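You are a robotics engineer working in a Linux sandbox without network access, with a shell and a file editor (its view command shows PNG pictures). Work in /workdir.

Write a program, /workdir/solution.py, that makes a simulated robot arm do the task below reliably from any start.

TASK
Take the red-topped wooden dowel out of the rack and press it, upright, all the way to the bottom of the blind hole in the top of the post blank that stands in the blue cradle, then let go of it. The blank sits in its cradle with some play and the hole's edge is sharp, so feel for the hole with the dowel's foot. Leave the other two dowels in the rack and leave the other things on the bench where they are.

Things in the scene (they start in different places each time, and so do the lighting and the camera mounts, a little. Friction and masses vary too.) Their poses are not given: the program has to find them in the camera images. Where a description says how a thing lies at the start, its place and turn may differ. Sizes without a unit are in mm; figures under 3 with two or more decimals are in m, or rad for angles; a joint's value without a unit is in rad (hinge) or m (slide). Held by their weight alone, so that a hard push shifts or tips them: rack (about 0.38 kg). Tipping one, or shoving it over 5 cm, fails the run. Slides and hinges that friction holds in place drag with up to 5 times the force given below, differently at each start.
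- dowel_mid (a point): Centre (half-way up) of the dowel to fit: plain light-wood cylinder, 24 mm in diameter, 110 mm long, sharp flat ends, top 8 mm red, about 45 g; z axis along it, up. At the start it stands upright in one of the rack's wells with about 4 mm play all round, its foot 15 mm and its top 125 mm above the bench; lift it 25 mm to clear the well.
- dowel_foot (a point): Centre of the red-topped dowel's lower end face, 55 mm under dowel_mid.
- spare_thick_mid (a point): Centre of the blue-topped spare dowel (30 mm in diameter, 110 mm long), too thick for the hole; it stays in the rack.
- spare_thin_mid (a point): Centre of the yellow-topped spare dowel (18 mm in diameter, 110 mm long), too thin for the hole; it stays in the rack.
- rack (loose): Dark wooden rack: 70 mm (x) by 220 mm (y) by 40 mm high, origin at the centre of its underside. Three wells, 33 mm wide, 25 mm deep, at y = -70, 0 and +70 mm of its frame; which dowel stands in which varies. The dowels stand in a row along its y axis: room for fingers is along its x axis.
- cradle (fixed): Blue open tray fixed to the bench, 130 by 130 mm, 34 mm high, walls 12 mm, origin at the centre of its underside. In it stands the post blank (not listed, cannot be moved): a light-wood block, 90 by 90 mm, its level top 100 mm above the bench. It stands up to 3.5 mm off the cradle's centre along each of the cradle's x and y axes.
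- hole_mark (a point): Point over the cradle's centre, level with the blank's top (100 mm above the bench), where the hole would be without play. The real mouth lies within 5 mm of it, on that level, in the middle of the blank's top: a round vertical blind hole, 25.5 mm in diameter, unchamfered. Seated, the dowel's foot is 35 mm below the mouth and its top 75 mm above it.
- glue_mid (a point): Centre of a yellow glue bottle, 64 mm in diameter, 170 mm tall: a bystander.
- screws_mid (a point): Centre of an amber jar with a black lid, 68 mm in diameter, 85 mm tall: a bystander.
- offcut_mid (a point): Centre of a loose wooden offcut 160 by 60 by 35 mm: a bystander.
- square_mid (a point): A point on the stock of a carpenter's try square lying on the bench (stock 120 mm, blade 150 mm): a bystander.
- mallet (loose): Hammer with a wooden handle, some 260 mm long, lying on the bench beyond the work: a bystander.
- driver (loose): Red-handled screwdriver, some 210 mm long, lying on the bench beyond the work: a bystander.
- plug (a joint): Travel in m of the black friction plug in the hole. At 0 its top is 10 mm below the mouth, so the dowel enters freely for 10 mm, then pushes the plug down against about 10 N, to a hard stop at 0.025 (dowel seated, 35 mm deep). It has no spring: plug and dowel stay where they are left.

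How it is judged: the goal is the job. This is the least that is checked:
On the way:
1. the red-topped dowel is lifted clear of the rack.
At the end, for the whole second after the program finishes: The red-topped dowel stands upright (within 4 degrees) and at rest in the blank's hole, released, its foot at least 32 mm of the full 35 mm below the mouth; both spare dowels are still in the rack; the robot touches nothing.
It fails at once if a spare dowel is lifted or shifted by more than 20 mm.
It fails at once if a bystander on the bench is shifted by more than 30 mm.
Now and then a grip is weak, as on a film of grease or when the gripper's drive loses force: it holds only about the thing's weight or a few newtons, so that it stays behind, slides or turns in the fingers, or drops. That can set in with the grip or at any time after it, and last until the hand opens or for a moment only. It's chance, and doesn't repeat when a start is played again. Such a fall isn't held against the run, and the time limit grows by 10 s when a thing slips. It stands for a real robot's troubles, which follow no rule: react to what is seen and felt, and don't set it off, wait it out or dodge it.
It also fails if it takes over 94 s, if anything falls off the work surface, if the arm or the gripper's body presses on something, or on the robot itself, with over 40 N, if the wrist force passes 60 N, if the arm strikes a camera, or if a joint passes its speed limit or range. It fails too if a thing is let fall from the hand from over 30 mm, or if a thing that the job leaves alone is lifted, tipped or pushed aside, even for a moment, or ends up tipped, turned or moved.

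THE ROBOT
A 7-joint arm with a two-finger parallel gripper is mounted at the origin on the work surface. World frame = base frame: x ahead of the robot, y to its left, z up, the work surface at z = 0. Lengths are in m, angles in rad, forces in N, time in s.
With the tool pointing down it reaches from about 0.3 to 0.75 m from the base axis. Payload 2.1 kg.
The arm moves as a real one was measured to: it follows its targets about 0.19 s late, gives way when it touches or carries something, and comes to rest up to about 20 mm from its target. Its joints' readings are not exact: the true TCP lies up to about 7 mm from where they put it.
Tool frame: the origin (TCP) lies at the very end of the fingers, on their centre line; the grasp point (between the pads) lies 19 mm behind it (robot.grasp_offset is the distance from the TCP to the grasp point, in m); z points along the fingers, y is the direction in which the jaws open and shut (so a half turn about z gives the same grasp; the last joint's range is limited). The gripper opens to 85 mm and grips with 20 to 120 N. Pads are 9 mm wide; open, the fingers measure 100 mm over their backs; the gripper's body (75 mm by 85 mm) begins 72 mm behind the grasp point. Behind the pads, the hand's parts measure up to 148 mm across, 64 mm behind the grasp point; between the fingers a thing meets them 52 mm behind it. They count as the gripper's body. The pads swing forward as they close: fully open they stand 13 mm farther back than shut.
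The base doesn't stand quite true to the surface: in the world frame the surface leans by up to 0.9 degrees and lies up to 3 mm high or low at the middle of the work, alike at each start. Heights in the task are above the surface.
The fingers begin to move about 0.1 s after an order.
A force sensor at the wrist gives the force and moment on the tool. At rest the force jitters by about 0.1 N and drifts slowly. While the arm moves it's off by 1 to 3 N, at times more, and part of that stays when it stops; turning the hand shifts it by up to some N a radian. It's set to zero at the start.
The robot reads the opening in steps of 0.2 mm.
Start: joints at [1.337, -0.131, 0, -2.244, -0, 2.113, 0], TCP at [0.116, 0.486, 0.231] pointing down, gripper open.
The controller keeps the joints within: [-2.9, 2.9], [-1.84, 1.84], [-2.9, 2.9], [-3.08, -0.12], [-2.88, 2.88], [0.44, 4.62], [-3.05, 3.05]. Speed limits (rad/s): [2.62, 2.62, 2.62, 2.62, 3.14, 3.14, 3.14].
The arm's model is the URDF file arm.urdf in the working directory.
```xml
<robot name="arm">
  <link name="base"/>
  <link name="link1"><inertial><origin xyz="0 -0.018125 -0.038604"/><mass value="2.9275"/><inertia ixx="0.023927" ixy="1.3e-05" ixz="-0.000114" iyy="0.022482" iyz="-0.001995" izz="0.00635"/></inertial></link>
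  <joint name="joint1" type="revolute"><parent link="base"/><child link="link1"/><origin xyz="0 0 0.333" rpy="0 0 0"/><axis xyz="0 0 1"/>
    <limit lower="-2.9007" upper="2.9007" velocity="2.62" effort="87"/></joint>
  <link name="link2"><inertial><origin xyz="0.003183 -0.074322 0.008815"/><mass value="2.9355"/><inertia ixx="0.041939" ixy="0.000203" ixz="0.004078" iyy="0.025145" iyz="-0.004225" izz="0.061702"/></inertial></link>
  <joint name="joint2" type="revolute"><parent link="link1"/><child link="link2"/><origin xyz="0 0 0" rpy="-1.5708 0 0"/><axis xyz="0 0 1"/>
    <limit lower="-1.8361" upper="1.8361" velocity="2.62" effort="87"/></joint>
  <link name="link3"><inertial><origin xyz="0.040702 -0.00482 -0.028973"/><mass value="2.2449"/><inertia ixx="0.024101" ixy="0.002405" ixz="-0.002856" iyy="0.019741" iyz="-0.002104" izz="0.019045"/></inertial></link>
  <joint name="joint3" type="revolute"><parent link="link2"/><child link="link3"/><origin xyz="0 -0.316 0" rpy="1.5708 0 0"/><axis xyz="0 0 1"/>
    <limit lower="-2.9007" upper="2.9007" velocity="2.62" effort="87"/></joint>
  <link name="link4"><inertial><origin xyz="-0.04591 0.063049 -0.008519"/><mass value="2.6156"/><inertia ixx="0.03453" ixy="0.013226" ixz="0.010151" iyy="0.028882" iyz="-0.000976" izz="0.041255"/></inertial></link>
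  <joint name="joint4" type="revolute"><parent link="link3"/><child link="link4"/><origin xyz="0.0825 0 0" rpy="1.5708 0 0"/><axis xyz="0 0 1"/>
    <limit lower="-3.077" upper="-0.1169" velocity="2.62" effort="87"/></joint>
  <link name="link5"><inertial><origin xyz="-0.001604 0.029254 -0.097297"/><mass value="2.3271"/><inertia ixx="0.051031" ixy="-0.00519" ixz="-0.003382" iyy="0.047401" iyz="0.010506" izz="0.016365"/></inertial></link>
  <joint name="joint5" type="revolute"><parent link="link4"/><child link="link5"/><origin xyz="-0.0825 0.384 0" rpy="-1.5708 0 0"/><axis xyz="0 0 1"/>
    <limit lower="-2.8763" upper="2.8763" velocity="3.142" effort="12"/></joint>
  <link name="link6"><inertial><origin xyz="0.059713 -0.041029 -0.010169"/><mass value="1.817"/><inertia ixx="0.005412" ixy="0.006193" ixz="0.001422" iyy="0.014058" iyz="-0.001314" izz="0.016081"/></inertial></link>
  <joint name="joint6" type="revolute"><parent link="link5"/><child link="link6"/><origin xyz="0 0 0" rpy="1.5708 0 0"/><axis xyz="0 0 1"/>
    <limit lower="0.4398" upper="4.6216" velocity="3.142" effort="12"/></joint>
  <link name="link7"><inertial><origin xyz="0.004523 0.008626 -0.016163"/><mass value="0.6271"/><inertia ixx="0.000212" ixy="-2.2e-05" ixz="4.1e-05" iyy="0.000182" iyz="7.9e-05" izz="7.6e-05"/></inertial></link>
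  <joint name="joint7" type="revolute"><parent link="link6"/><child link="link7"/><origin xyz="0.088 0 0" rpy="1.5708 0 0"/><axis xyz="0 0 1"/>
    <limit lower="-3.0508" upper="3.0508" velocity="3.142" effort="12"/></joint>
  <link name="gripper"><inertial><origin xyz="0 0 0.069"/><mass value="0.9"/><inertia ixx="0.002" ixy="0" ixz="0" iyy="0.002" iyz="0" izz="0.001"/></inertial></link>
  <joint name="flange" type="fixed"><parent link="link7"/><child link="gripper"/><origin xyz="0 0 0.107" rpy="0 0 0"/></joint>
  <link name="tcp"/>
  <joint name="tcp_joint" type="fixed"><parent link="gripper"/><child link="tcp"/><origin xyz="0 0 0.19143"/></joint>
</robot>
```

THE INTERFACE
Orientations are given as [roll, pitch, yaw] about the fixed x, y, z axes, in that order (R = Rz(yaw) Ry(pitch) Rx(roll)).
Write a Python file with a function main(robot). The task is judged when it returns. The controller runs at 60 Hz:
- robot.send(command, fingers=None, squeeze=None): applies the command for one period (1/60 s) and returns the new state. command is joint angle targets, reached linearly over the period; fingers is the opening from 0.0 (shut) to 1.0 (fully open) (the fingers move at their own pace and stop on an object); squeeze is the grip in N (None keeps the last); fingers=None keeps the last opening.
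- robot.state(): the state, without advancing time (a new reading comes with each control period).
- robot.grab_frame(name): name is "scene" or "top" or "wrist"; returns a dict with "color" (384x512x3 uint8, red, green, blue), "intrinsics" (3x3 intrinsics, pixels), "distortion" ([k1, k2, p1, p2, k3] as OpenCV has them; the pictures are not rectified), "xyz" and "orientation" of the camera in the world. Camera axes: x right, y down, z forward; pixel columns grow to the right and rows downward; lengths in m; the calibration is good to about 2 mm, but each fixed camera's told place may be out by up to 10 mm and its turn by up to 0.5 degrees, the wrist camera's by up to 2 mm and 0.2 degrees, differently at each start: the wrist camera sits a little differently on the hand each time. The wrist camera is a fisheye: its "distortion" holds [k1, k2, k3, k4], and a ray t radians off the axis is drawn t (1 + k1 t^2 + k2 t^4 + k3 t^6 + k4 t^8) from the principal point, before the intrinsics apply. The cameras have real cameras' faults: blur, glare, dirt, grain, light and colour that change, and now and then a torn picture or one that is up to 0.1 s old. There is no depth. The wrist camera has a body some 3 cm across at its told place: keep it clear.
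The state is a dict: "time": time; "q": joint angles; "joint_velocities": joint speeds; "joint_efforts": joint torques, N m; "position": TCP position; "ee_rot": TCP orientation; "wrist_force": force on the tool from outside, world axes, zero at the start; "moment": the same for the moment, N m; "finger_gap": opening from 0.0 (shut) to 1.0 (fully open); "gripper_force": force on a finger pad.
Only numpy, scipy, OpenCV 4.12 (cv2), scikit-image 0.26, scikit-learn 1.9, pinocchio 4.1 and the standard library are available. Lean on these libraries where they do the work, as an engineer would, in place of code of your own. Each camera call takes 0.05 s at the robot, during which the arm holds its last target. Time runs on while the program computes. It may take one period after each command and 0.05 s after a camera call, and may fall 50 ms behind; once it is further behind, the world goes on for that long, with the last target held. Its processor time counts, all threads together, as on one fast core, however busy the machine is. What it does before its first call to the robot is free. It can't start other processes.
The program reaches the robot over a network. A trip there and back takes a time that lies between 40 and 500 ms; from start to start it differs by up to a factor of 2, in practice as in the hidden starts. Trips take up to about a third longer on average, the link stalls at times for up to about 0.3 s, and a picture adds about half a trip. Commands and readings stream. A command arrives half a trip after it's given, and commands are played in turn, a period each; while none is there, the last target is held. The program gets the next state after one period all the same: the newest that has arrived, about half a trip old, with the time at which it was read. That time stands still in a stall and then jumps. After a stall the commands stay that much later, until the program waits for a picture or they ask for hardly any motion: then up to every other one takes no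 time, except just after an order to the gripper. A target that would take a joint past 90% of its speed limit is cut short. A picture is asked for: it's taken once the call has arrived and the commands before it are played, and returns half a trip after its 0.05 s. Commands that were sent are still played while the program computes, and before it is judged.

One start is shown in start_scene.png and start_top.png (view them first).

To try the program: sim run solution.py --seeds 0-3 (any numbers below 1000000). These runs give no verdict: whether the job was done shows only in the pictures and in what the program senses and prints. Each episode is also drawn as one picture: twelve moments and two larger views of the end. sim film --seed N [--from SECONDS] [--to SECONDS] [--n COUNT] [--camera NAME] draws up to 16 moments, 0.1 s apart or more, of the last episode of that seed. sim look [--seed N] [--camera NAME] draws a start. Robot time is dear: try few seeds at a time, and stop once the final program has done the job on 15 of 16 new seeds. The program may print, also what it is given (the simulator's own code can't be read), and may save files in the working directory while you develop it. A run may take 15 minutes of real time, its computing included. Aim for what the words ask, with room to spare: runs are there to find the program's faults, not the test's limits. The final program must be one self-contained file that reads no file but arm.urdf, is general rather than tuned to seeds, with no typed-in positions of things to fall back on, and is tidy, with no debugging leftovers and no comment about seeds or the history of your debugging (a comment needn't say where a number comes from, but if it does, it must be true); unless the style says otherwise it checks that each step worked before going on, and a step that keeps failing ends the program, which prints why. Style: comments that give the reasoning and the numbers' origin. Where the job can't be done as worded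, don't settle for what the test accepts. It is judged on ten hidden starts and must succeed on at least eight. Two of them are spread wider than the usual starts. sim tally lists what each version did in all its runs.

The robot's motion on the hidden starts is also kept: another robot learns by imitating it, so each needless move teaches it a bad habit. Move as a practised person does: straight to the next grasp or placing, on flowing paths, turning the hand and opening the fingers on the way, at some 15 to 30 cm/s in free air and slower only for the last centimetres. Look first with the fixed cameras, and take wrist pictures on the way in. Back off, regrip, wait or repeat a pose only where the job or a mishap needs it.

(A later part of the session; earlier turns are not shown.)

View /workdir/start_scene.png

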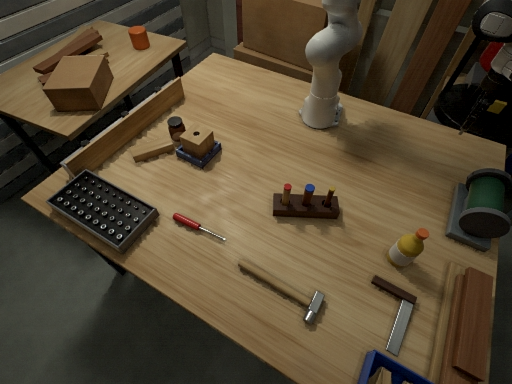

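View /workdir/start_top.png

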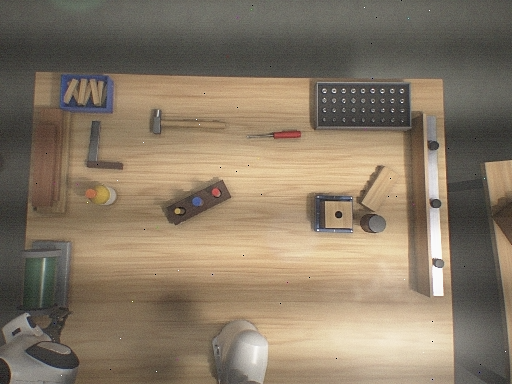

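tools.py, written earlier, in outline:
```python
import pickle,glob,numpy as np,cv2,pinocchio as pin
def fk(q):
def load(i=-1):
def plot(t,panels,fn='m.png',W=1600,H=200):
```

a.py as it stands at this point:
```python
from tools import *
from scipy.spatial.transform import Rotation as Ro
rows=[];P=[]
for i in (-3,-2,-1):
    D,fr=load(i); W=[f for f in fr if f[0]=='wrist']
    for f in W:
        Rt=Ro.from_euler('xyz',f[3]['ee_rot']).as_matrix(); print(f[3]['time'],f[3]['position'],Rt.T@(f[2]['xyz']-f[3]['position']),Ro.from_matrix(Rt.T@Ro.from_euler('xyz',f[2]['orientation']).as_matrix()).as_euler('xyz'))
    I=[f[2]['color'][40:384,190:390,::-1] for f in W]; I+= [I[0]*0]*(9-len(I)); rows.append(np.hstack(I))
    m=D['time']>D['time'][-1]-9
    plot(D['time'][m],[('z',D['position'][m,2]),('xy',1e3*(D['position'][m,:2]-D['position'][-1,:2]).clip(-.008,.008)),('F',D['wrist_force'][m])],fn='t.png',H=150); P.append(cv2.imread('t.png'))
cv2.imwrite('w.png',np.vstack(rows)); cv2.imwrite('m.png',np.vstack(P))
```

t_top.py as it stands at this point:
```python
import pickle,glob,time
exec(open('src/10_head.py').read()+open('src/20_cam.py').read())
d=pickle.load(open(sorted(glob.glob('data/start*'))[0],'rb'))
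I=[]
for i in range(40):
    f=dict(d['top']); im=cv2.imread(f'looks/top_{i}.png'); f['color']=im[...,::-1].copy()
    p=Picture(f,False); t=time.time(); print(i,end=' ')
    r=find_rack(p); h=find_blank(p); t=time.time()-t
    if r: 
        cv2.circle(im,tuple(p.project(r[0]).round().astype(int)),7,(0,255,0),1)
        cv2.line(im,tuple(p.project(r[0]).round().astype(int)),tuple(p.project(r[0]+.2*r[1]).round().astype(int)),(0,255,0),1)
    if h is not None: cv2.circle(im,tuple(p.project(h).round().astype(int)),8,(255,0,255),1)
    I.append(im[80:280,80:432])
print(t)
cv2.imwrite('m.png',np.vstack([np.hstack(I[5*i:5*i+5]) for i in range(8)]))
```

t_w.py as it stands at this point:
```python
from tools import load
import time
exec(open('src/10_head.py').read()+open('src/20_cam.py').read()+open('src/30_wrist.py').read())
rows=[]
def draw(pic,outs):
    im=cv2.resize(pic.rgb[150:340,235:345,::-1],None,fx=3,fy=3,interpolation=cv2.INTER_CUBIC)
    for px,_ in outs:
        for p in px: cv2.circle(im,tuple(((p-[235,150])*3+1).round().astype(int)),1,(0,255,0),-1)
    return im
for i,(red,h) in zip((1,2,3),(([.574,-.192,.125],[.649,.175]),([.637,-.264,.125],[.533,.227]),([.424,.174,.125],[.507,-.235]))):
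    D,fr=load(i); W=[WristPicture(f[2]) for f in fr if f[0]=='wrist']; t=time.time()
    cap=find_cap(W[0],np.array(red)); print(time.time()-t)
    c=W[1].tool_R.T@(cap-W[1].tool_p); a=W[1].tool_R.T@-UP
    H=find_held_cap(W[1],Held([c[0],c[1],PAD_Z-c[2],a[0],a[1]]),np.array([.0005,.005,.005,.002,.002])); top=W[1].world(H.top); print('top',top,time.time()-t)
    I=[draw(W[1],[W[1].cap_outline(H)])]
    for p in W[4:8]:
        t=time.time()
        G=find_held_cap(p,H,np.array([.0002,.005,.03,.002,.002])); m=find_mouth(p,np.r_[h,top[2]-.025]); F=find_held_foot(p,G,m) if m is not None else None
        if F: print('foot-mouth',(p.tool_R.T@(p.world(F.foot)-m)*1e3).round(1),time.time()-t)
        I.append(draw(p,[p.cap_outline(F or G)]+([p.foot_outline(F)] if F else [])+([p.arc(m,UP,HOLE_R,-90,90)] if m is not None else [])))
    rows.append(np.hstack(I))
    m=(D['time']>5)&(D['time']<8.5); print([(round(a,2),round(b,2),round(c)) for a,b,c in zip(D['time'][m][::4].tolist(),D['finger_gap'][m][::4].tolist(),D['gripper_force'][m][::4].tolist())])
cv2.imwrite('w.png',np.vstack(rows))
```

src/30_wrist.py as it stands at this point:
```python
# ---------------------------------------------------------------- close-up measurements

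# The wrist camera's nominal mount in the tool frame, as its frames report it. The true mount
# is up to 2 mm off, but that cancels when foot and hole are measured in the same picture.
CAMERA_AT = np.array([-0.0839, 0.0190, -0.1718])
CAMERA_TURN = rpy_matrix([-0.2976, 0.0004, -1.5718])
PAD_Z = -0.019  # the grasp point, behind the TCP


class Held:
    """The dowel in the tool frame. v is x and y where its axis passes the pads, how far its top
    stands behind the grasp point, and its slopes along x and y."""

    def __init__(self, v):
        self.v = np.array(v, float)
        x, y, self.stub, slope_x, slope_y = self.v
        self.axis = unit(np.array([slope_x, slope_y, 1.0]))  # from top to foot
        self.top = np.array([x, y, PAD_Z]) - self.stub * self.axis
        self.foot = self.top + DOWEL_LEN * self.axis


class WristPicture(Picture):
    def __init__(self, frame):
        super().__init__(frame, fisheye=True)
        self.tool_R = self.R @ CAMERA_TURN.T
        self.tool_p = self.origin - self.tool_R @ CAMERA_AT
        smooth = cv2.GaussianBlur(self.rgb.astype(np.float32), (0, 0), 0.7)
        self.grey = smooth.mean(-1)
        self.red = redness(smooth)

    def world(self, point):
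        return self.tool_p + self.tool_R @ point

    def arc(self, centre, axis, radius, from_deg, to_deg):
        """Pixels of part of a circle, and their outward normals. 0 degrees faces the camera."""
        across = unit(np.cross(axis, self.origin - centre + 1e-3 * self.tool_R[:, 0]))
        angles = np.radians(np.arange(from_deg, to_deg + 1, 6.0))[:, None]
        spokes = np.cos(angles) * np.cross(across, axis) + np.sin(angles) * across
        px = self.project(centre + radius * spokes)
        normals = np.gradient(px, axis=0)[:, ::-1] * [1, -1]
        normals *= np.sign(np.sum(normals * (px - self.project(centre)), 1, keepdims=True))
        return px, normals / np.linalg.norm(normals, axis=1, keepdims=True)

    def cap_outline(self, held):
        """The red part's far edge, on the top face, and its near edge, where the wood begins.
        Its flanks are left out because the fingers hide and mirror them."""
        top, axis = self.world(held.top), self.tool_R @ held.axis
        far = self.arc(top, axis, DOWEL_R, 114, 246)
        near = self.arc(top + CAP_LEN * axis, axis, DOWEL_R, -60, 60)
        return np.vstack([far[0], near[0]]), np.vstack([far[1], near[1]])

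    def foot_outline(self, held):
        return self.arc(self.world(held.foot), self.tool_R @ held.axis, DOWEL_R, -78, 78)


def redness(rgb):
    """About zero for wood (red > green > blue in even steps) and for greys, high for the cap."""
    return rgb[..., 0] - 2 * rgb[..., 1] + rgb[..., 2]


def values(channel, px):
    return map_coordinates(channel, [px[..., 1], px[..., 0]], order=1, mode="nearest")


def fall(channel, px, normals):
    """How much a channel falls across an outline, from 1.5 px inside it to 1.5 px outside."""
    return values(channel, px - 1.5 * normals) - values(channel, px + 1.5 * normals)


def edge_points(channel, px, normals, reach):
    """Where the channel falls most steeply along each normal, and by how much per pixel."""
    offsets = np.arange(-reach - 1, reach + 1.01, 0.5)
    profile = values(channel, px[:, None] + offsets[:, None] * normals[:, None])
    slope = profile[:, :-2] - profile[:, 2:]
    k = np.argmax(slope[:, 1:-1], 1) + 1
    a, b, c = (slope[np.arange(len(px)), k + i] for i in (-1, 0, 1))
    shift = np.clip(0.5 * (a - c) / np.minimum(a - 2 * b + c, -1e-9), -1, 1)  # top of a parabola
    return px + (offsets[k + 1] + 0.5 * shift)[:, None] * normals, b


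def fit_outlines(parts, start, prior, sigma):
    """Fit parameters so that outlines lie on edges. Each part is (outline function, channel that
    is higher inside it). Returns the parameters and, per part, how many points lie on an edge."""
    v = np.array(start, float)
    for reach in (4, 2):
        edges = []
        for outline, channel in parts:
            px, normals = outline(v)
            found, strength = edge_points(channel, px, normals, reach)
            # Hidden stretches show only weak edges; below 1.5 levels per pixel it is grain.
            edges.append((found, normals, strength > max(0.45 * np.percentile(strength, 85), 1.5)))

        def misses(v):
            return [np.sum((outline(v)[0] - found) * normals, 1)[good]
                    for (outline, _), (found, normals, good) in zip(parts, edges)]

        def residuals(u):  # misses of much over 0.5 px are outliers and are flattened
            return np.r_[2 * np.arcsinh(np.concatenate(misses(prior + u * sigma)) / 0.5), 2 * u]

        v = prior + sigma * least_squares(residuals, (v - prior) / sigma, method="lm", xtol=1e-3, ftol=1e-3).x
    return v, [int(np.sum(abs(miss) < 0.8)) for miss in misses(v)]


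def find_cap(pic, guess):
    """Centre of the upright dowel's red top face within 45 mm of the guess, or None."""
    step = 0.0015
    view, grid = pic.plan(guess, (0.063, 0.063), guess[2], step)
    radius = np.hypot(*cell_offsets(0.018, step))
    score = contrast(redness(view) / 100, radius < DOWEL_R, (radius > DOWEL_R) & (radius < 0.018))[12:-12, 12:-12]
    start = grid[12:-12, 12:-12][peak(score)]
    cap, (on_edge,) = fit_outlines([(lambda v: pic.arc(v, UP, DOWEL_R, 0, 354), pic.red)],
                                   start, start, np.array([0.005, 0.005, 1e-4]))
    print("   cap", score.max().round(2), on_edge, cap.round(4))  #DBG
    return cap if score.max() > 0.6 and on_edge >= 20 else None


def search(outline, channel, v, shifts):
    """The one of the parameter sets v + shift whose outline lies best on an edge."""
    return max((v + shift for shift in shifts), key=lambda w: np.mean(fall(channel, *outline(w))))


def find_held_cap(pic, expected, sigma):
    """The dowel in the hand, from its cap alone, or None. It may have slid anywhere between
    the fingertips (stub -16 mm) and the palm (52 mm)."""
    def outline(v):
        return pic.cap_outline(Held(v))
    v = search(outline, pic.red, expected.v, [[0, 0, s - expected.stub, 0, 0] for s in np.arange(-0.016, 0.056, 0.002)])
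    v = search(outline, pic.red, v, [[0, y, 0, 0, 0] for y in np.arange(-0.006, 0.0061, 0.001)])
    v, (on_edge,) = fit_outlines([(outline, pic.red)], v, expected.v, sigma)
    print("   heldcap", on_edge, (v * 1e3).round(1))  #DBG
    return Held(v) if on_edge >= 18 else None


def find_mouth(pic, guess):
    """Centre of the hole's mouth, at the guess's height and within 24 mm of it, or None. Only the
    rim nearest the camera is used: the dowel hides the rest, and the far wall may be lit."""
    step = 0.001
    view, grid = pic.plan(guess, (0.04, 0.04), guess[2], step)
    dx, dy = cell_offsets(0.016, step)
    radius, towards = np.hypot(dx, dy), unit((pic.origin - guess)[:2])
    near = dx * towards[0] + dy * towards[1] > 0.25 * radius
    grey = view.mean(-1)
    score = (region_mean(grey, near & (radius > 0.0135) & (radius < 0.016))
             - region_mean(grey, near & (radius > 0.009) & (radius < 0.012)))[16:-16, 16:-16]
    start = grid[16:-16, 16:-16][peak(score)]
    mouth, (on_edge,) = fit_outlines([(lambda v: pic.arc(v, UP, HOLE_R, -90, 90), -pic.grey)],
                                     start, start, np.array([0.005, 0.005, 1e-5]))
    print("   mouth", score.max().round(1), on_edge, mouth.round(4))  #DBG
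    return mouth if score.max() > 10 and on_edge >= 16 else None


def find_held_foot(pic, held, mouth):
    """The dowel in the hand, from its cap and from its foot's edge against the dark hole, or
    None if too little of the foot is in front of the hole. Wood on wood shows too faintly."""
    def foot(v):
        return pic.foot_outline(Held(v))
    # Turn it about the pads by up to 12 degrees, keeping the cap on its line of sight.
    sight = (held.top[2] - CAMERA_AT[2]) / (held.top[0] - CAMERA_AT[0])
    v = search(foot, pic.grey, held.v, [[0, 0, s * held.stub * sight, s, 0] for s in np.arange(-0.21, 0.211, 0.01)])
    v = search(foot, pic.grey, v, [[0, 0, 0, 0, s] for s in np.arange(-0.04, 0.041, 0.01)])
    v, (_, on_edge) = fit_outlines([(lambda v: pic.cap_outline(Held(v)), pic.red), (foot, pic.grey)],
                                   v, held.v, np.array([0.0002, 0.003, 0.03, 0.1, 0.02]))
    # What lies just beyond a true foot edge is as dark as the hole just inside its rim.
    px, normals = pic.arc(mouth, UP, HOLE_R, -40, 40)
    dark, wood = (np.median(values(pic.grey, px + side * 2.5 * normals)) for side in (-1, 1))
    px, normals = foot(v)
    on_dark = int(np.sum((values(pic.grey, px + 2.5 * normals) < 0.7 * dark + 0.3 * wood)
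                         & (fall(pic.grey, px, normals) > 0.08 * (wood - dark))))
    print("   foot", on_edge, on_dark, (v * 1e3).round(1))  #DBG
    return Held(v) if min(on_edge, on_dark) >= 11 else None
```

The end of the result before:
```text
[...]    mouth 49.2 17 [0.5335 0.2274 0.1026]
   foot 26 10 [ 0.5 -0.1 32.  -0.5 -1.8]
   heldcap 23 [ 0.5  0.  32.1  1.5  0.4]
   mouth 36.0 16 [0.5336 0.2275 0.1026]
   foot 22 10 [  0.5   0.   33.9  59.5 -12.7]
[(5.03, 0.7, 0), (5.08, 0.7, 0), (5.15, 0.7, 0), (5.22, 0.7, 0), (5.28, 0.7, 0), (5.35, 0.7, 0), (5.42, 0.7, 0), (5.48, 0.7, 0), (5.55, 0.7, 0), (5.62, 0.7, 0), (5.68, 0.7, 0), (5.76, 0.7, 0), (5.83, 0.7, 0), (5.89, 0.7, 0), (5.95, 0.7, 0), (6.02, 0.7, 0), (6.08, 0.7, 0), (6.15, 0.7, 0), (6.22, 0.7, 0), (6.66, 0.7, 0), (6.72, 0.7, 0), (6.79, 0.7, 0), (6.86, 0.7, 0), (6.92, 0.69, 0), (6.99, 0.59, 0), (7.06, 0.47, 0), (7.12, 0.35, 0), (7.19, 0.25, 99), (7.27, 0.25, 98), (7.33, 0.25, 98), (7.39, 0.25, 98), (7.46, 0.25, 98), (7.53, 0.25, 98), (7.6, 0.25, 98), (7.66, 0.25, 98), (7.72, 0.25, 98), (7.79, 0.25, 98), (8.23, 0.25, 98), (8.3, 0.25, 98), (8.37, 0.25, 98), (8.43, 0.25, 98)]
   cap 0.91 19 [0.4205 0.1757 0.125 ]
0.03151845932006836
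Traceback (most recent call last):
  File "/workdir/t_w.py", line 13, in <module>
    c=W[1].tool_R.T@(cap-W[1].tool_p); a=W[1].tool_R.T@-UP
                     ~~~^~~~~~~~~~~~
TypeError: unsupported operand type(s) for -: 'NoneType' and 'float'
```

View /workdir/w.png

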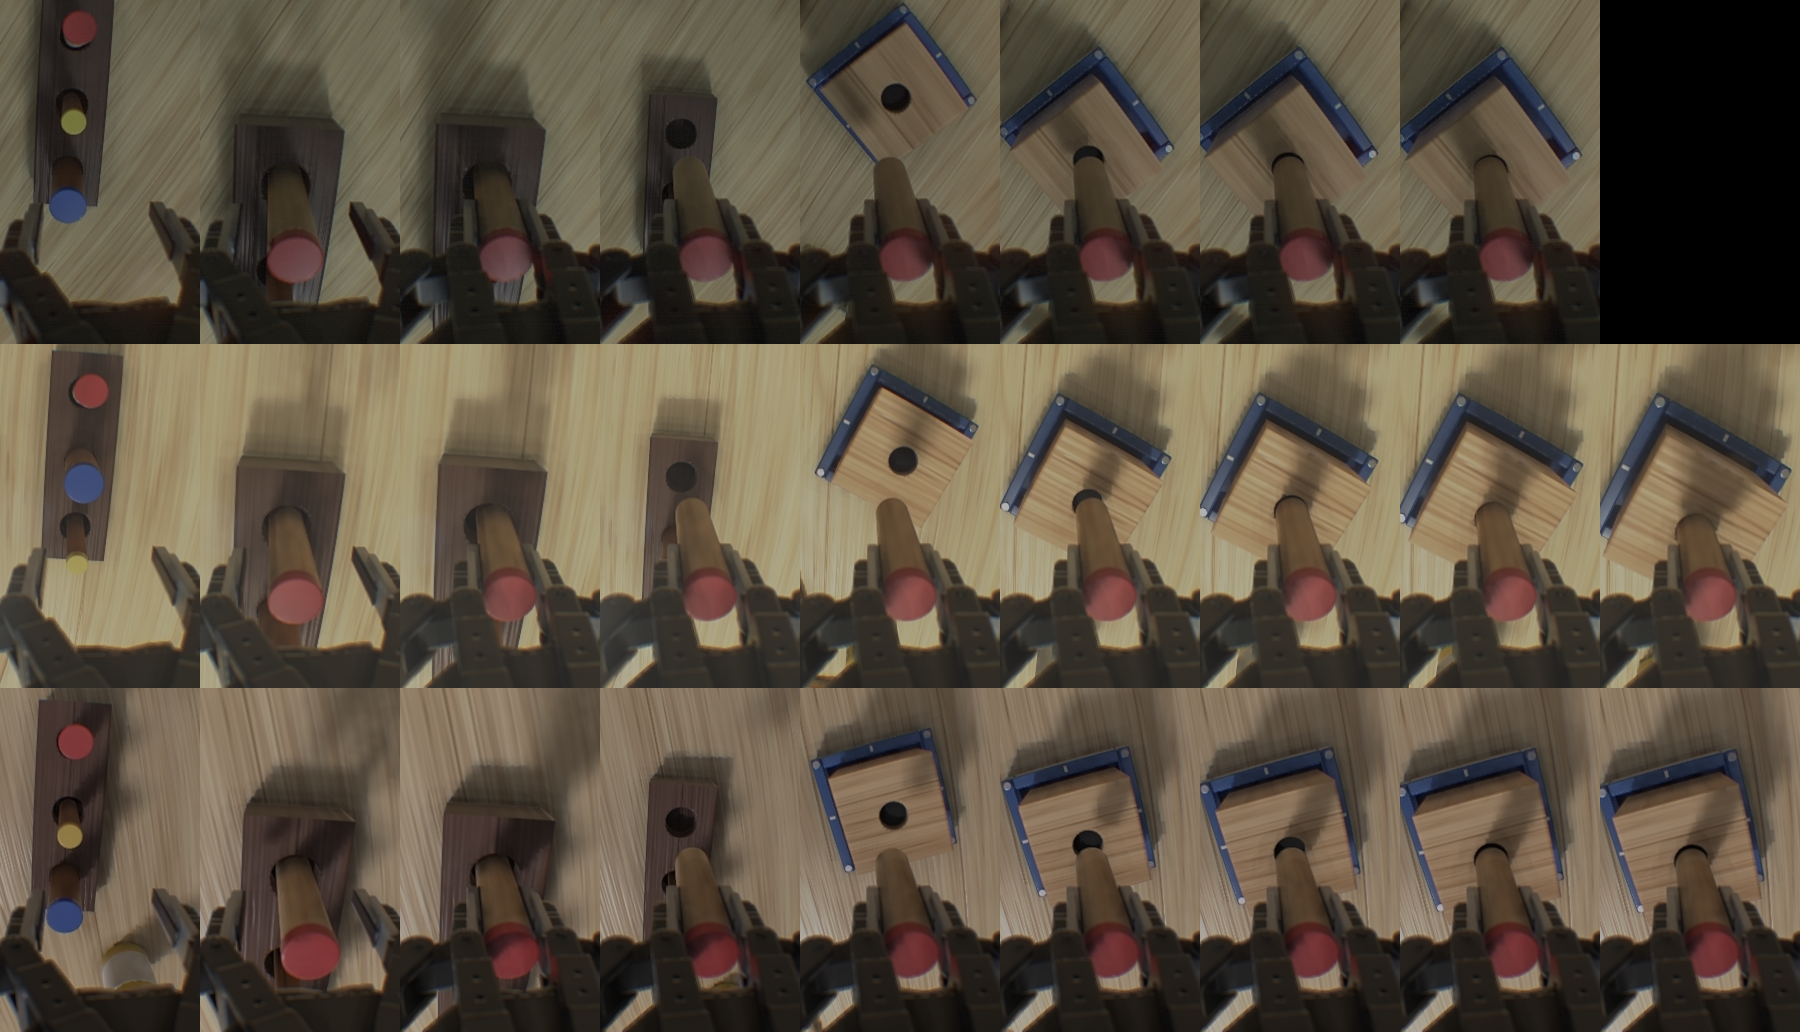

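```bash
cd /workdir; cat > a.py <<'E'
from tools import load
exec(open('src/10_head.py').read()+open('src/20_cam.py').read()+open('src/30_wrist.py').read())
rows=[]
for i,(red,h) in zip((1,2,3),(([.577,-.216,.125],[.649,.175]),([.619,-.27,.125],[.533,.227]),([.421,.175,.125],[.507,-.235]))):
    D,fr=load(i); W=[WristPicture(f[2]) for f in fr if f[0]=='wrist']; I=[]
    for f in fr[2:6]: print(f[3]['q'].round(3))
    for k,z,c in ((0,.125,red),(1,.125,red),(0,.04,red),(1,.04,red),(3,.04,red),(4,.1,h),(5,.1,h)):
        v,_=W[k].plan(np.array(c),(.06,.06),z,.0005); v=np.clip(v*1.4,0,255).astype(np.uint8)[...,::-1].copy()
        for g in (50,120,190): cv2.line(v,(g,0),(g,240),(0,255,0)); cv2.line(v,(0,g),(240,g),(0,255,0))
        I.append(v)
    rows.append(np.hstack(I))
cv2.imwrite('w.png',np.vstack(rows))
E
python3 a.py
```

View /workdir/w.png

```text
[-0.252  0.005  0.002 -2.172 -0.003  2.172 -2.362]
[-0.358  0.408 -0.001 -1.966 -0.     2.375 -2.471]
[-0.358  0.408 -0.001 -1.966  0.     2.376 -2.471]
[-0.358  0.23  -0.    -1.848  0.     2.075 -2.471]
[-0.287  0.319  0.001 -1.746 -0.003  2.062 -1.895]
[-0.408  0.565 -0.003 -1.703  0.001  2.268 -2.026]
[-0.408  0.565 -0.002 -1.703  0.001  2.269 -2.026]
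[-0.411  0.416 -0.    -1.573  0.     1.987 -2.025]
[ 0.544 -0.088  0.001 -2.283 -0.001  2.191 -0.793]
[ 0.399  0.027 -0.006 -2.537 -0.001  2.563 -0.945]
[ 0.399  0.026 -0.006 -2.538 -0.001  2.563 -0.945]
[ 0.396 -0.242 -0.002 -2.419  0.     2.178 -0.943]
```

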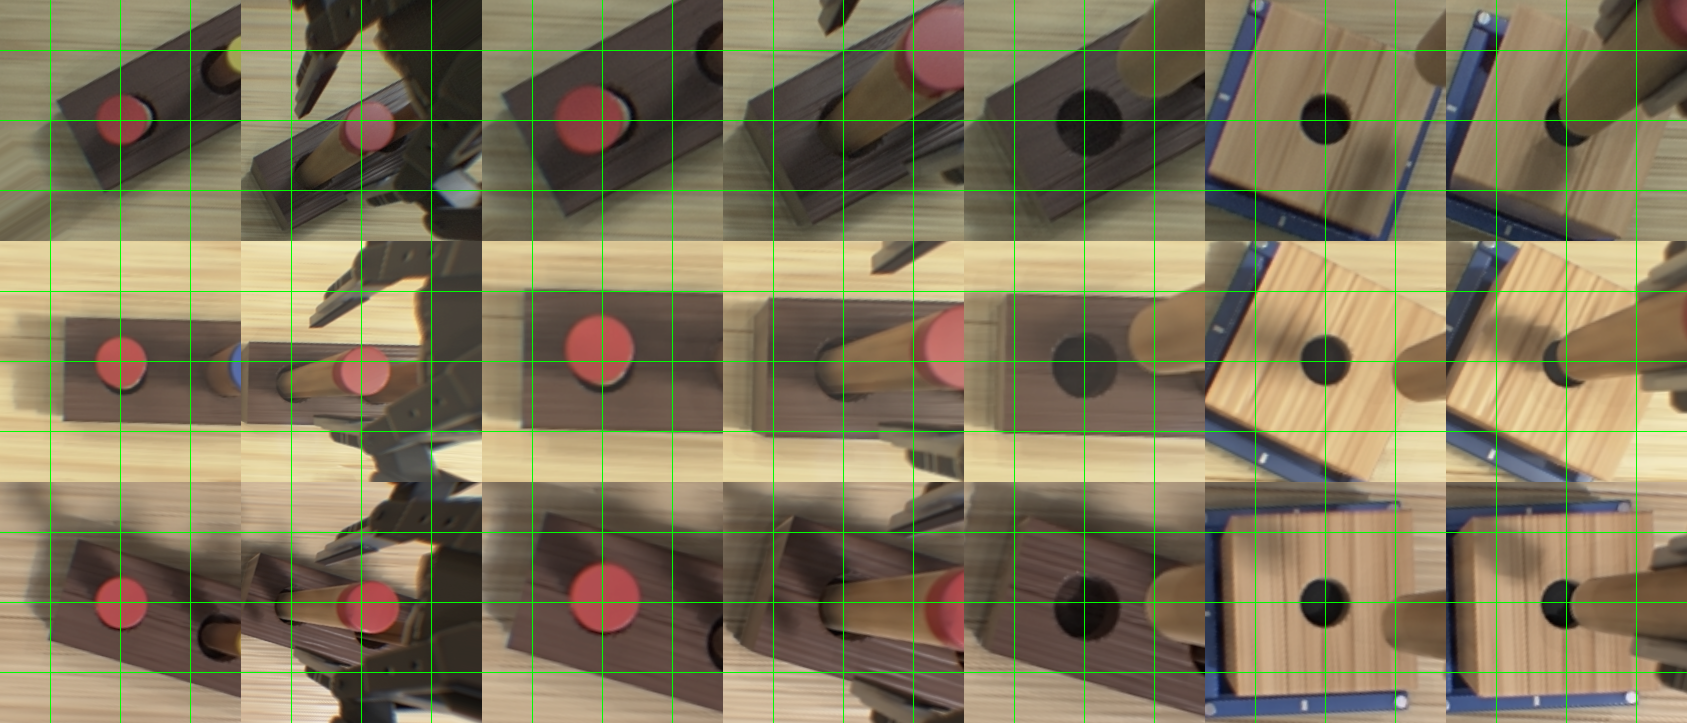

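```bash
cd /workdir; python3 - <<'E'
s=open('src/30_wrist.py').read()
s=s.replace('''PAD_Z =''','''# Points seen from two places along a move agree only if the hand is taken to be turned this
# much from its reading, about its own axis.
HAND_ERROR = rpy_matrix([0.0, 0.0, -0.035])
PAD_Z =''')
s=s.replace('''        self.tool_p = self.origin - self.tool_R @ CAMERA_AT
''','''        self.tool_p = self.origin - self.tool_R @ CAMERA_AT
        self.origin = self.world(HAND_ERROR @ CAMERA_AT)
        self.R = self.tool_R @ HAND_ERROR @ CAMERA_TURN
''')
a=s.index('    def cap_outline'); b=s.index('    def foot_outline')
s=s[:a]+'''    def cap_outlines(self):
        """Outline functions for the red part's far edge, on the top face, and its near edge, where
        the wood begins. Its flanks are left out because the fingers hide and mirror them."""
        def edge(v, depth, from_deg, to_deg):
            held = Held(v)
            centre = self.world(held.top + depth * held.axis)
            return self.arc(centre, self.tool_R @ held.axis, CAP_SEEN_R, from_deg, to_deg)
        return [(lambda v: edge(v, 0.0, 120, 240), self.red), (lambda v: edge(v, CAP_LEN, -54, 54), self.red)]

'''+s[b:]
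s=s.replace("PAD_Z = ","CAP_SEEN_R = DOWEL_R + 0.0003  # colour bleeds over an edge by most of a pixel\nPAD_Z = ",1)
s=s.replace('''    cap, (on_edge,) = fit_outlines([(lambda v: pic.arc(v, UP, DOWEL_R, 0, 354), pic.red)],
                                   start, start, np.array([0.005, 0.005, 1e-4]))
    print("   cap", score.max().round(2), on_edge, cap.round(4))  #DBG
    return cap if''','''    start = np.r_[start[:2], CAP_SEEN_R]  # the radius is left free: the height is only roughly known
    v, (on_edge,) = fit_outlines([(lambda v: pic.arc(np.r_[v[:2], guess[2]], UP, v[2], 0, 354), pic.red)],
                                 start, start, np.array([0.005, 0.005, 0.002]))
    print("   cap", score.max().round(2), on_edge, v.round(4))  #DBG
    return np.r_[v[:2], guess[2]] if''')
s=s.replace('''def search(outline, channel, v, shifts):
    """The one of the parameter sets v + shift whose outline lies best on an edge."""
    return max((v + shift for shift in shifts), key=lambda w: np.mean(fall(channel, *outline(w))))''','''def search(parts, v, shifts):
    """The one of the parameter sets v + shift whose outlines lie best on edges."""
    return max((v + shift for shift in shifts),
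               key=lambda w: sum(np.mean(fall(channel, *outline(w))) for outline, channel in parts))''')
s=s.replace('''    def outline(v):
        return pic.cap_outline(Held(v))
''','''    parts = pic.cap_outlines()
''').replace('search(outline, pic.red, ','search(parts, ').replace("v, (on_edge,) = fit_outlines([(outline, pic.red)]","v, on_edge = fit_outlines(parts").replace("if on_edge >= 18","if min(on_edge) >= 6")
s=s.replace('search(foot, pic.grey, ','search([(foot, pic.grey)], ').replace("v, (_, on_edge) = fit_outlines([(lambda v: pic.cap_outline(Held(v)), pic.red), (foot, pic.grey)],","v, (*_, on_edge) = fit_outlines(pic.cap_outlines() + [(foot, pic.grey)],")
open('src/30_wrist.py','w').write(s)
s=open('t_w.py').read()
s=s.replace("[W[1].cap_outline(H)]","[o(H.v) for o,_ in W[1].cap_outlines()]").replace("[p.cap_outline(F or G)]","[o((F or G).v) for o,_ in p.cap_outlines()]")
s='\n'.join(l for l in s.split('\n') if 'finger_gap' not in l)
open('t_w.py','w').write(s)
E
python3 t_w.py
```

View /workdir/w.png

```text
   cap 0.93 60 [ 0.5796 -0.2134  0.0125]
0.0392003059387207
   heldcap [21, 18] [ 2.5  5.9 34.2  1.  -0.2]
top [ 0.5799 -0.212   0.1261] 0.1030282974243164
   heldcap [17, 17] [ 2.8  1.2 32.  -0.5 -0.1]
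   mouth 65.0 31 [0.6499 0.1758 0.1011]
   foot 7 0 [   2.7    0.4   24.1 -226.1   18.6]
   heldcap [18, 16] [ 2.9  0.9 31.9 -0.6 -0.1]
   mouth 49.9 30 [0.6495 0.1767 0.1011]
   foot 20 17 [ 3.1  0.9 31.3 -7.8  4.7]
foot-mouth [  0.7   0.7 -23. ] 0.15660381317138672
   heldcap [18, 16] [ 2.8  1.  31.9 -0.6 -0.1]
   mouth 41.3 30 [0.6495 0.177  0.1011]
   foot 24 14 [ 3.1  1.1 31.4 -6.3  4.6]
foot-mouth [ 0.6 -0.5 -5.8] 0.2328946590423584
   heldcap [19, 16] [ 2.8  1.2 32.  -0.5 -0.2]
   mouth 29.6 19 [0.6496 0.1768 0.1011]
   foot 20 6 [ 3.1  1.1 31.5 -1.4  0.4]
   cap 0.94 60 [ 0.6222 -0.2697  0.0124]
0.02887105941772461
   heldcap [18, 17] [ 2.   5.8 32.4  0.5  0.5]
top [ 0.6236 -0.268   0.1256] 0.09146332740783691
   heldcap [21, 19] [ 2.1 -0.4 29.6  0.3  0.5]
   mouth 73.0 31 [0.5334 0.2271 0.1006]
   foot 6 5 [   1.9   -1.9   22.4 -209.   -17.6]
   heldcap [21, 18] [ 2.2 -0.5 29.6  0.1  0.6]
   mouth 64.1 18 [0.5334 0.2278 0.1006]
   foot 20 17 [  2.1  -0.5  29.3 -12.7   1.8]
foot-mouth [ -0.3  -1.5 -21.3] 0.14259982109069824
   heldcap [19, 19] [ 2.1 -0.5 29.6  0.3  0.7]
   mouth 49.1 17 [0.5334 0.228  0.1006]
   foot 25 10 [ 2.1 -0.5 29.3 -9.8  1.5]
   heldcap [21, 19] [ 2.1 -0.4 29.7  0.5  0.6]
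   mouth 35.5 16 [0.5335 0.2283 0.1006]
   foot 23 9 [ 2.7 -0.6 30.3 42.  -9.9]
   cap 0.91 60 [0.4241 0.1752 0.013 ]
0.0312504768371582
   heldcap [21, 19] [ 2.  -0.  40.3  1.   0.9]
top [0.4232 0.1763 0.1306] 0.08963394165039062
   heldcap [17, 18] [ 2.3  0.1 38.8 -0.2  1. ]
   mouth 89.1 27 [ 0.5078 -0.2361  0.1056]
   foot 5 6 [   2.1   -1.5   31.7 -154.3   -9.3]
   heldcap [17, 19] [ 2.2  0.2 38.8 -0.1  1. ]
   mouth 85.0 28 [ 0.5078 -0.2363  0.1056]
   foot 15 14 [ 2.4  0.1 38.5 -1.2  1. ]
foot-mouth [  4.3  -1.2 -26.4] 0.15082526206970215
   heldcap [17, 19] [ 2.3  0.1 38.7 -0.4  1. ]
   mouth 60.0 17 [ 0.5076 -0.2365  0.1056]
   foot 19 17 [ 2.3  0.1 38.7 -0.4  1. ]
foot-mouth [ 4.4 -0.2 -9.4] 0.12041354179382324
   heldcap [17, 19] [ 2.2  0.1 38.8  0.1  1. ]
   mouth 62.2 28 [ 0.508  -0.2362  0.1056]
   foot 25 16 [ 2.4  0.  38.6  2.2 -0.5]
foot-mouth [ 4.  -0.9  4.8] 0.15344548225402832
```

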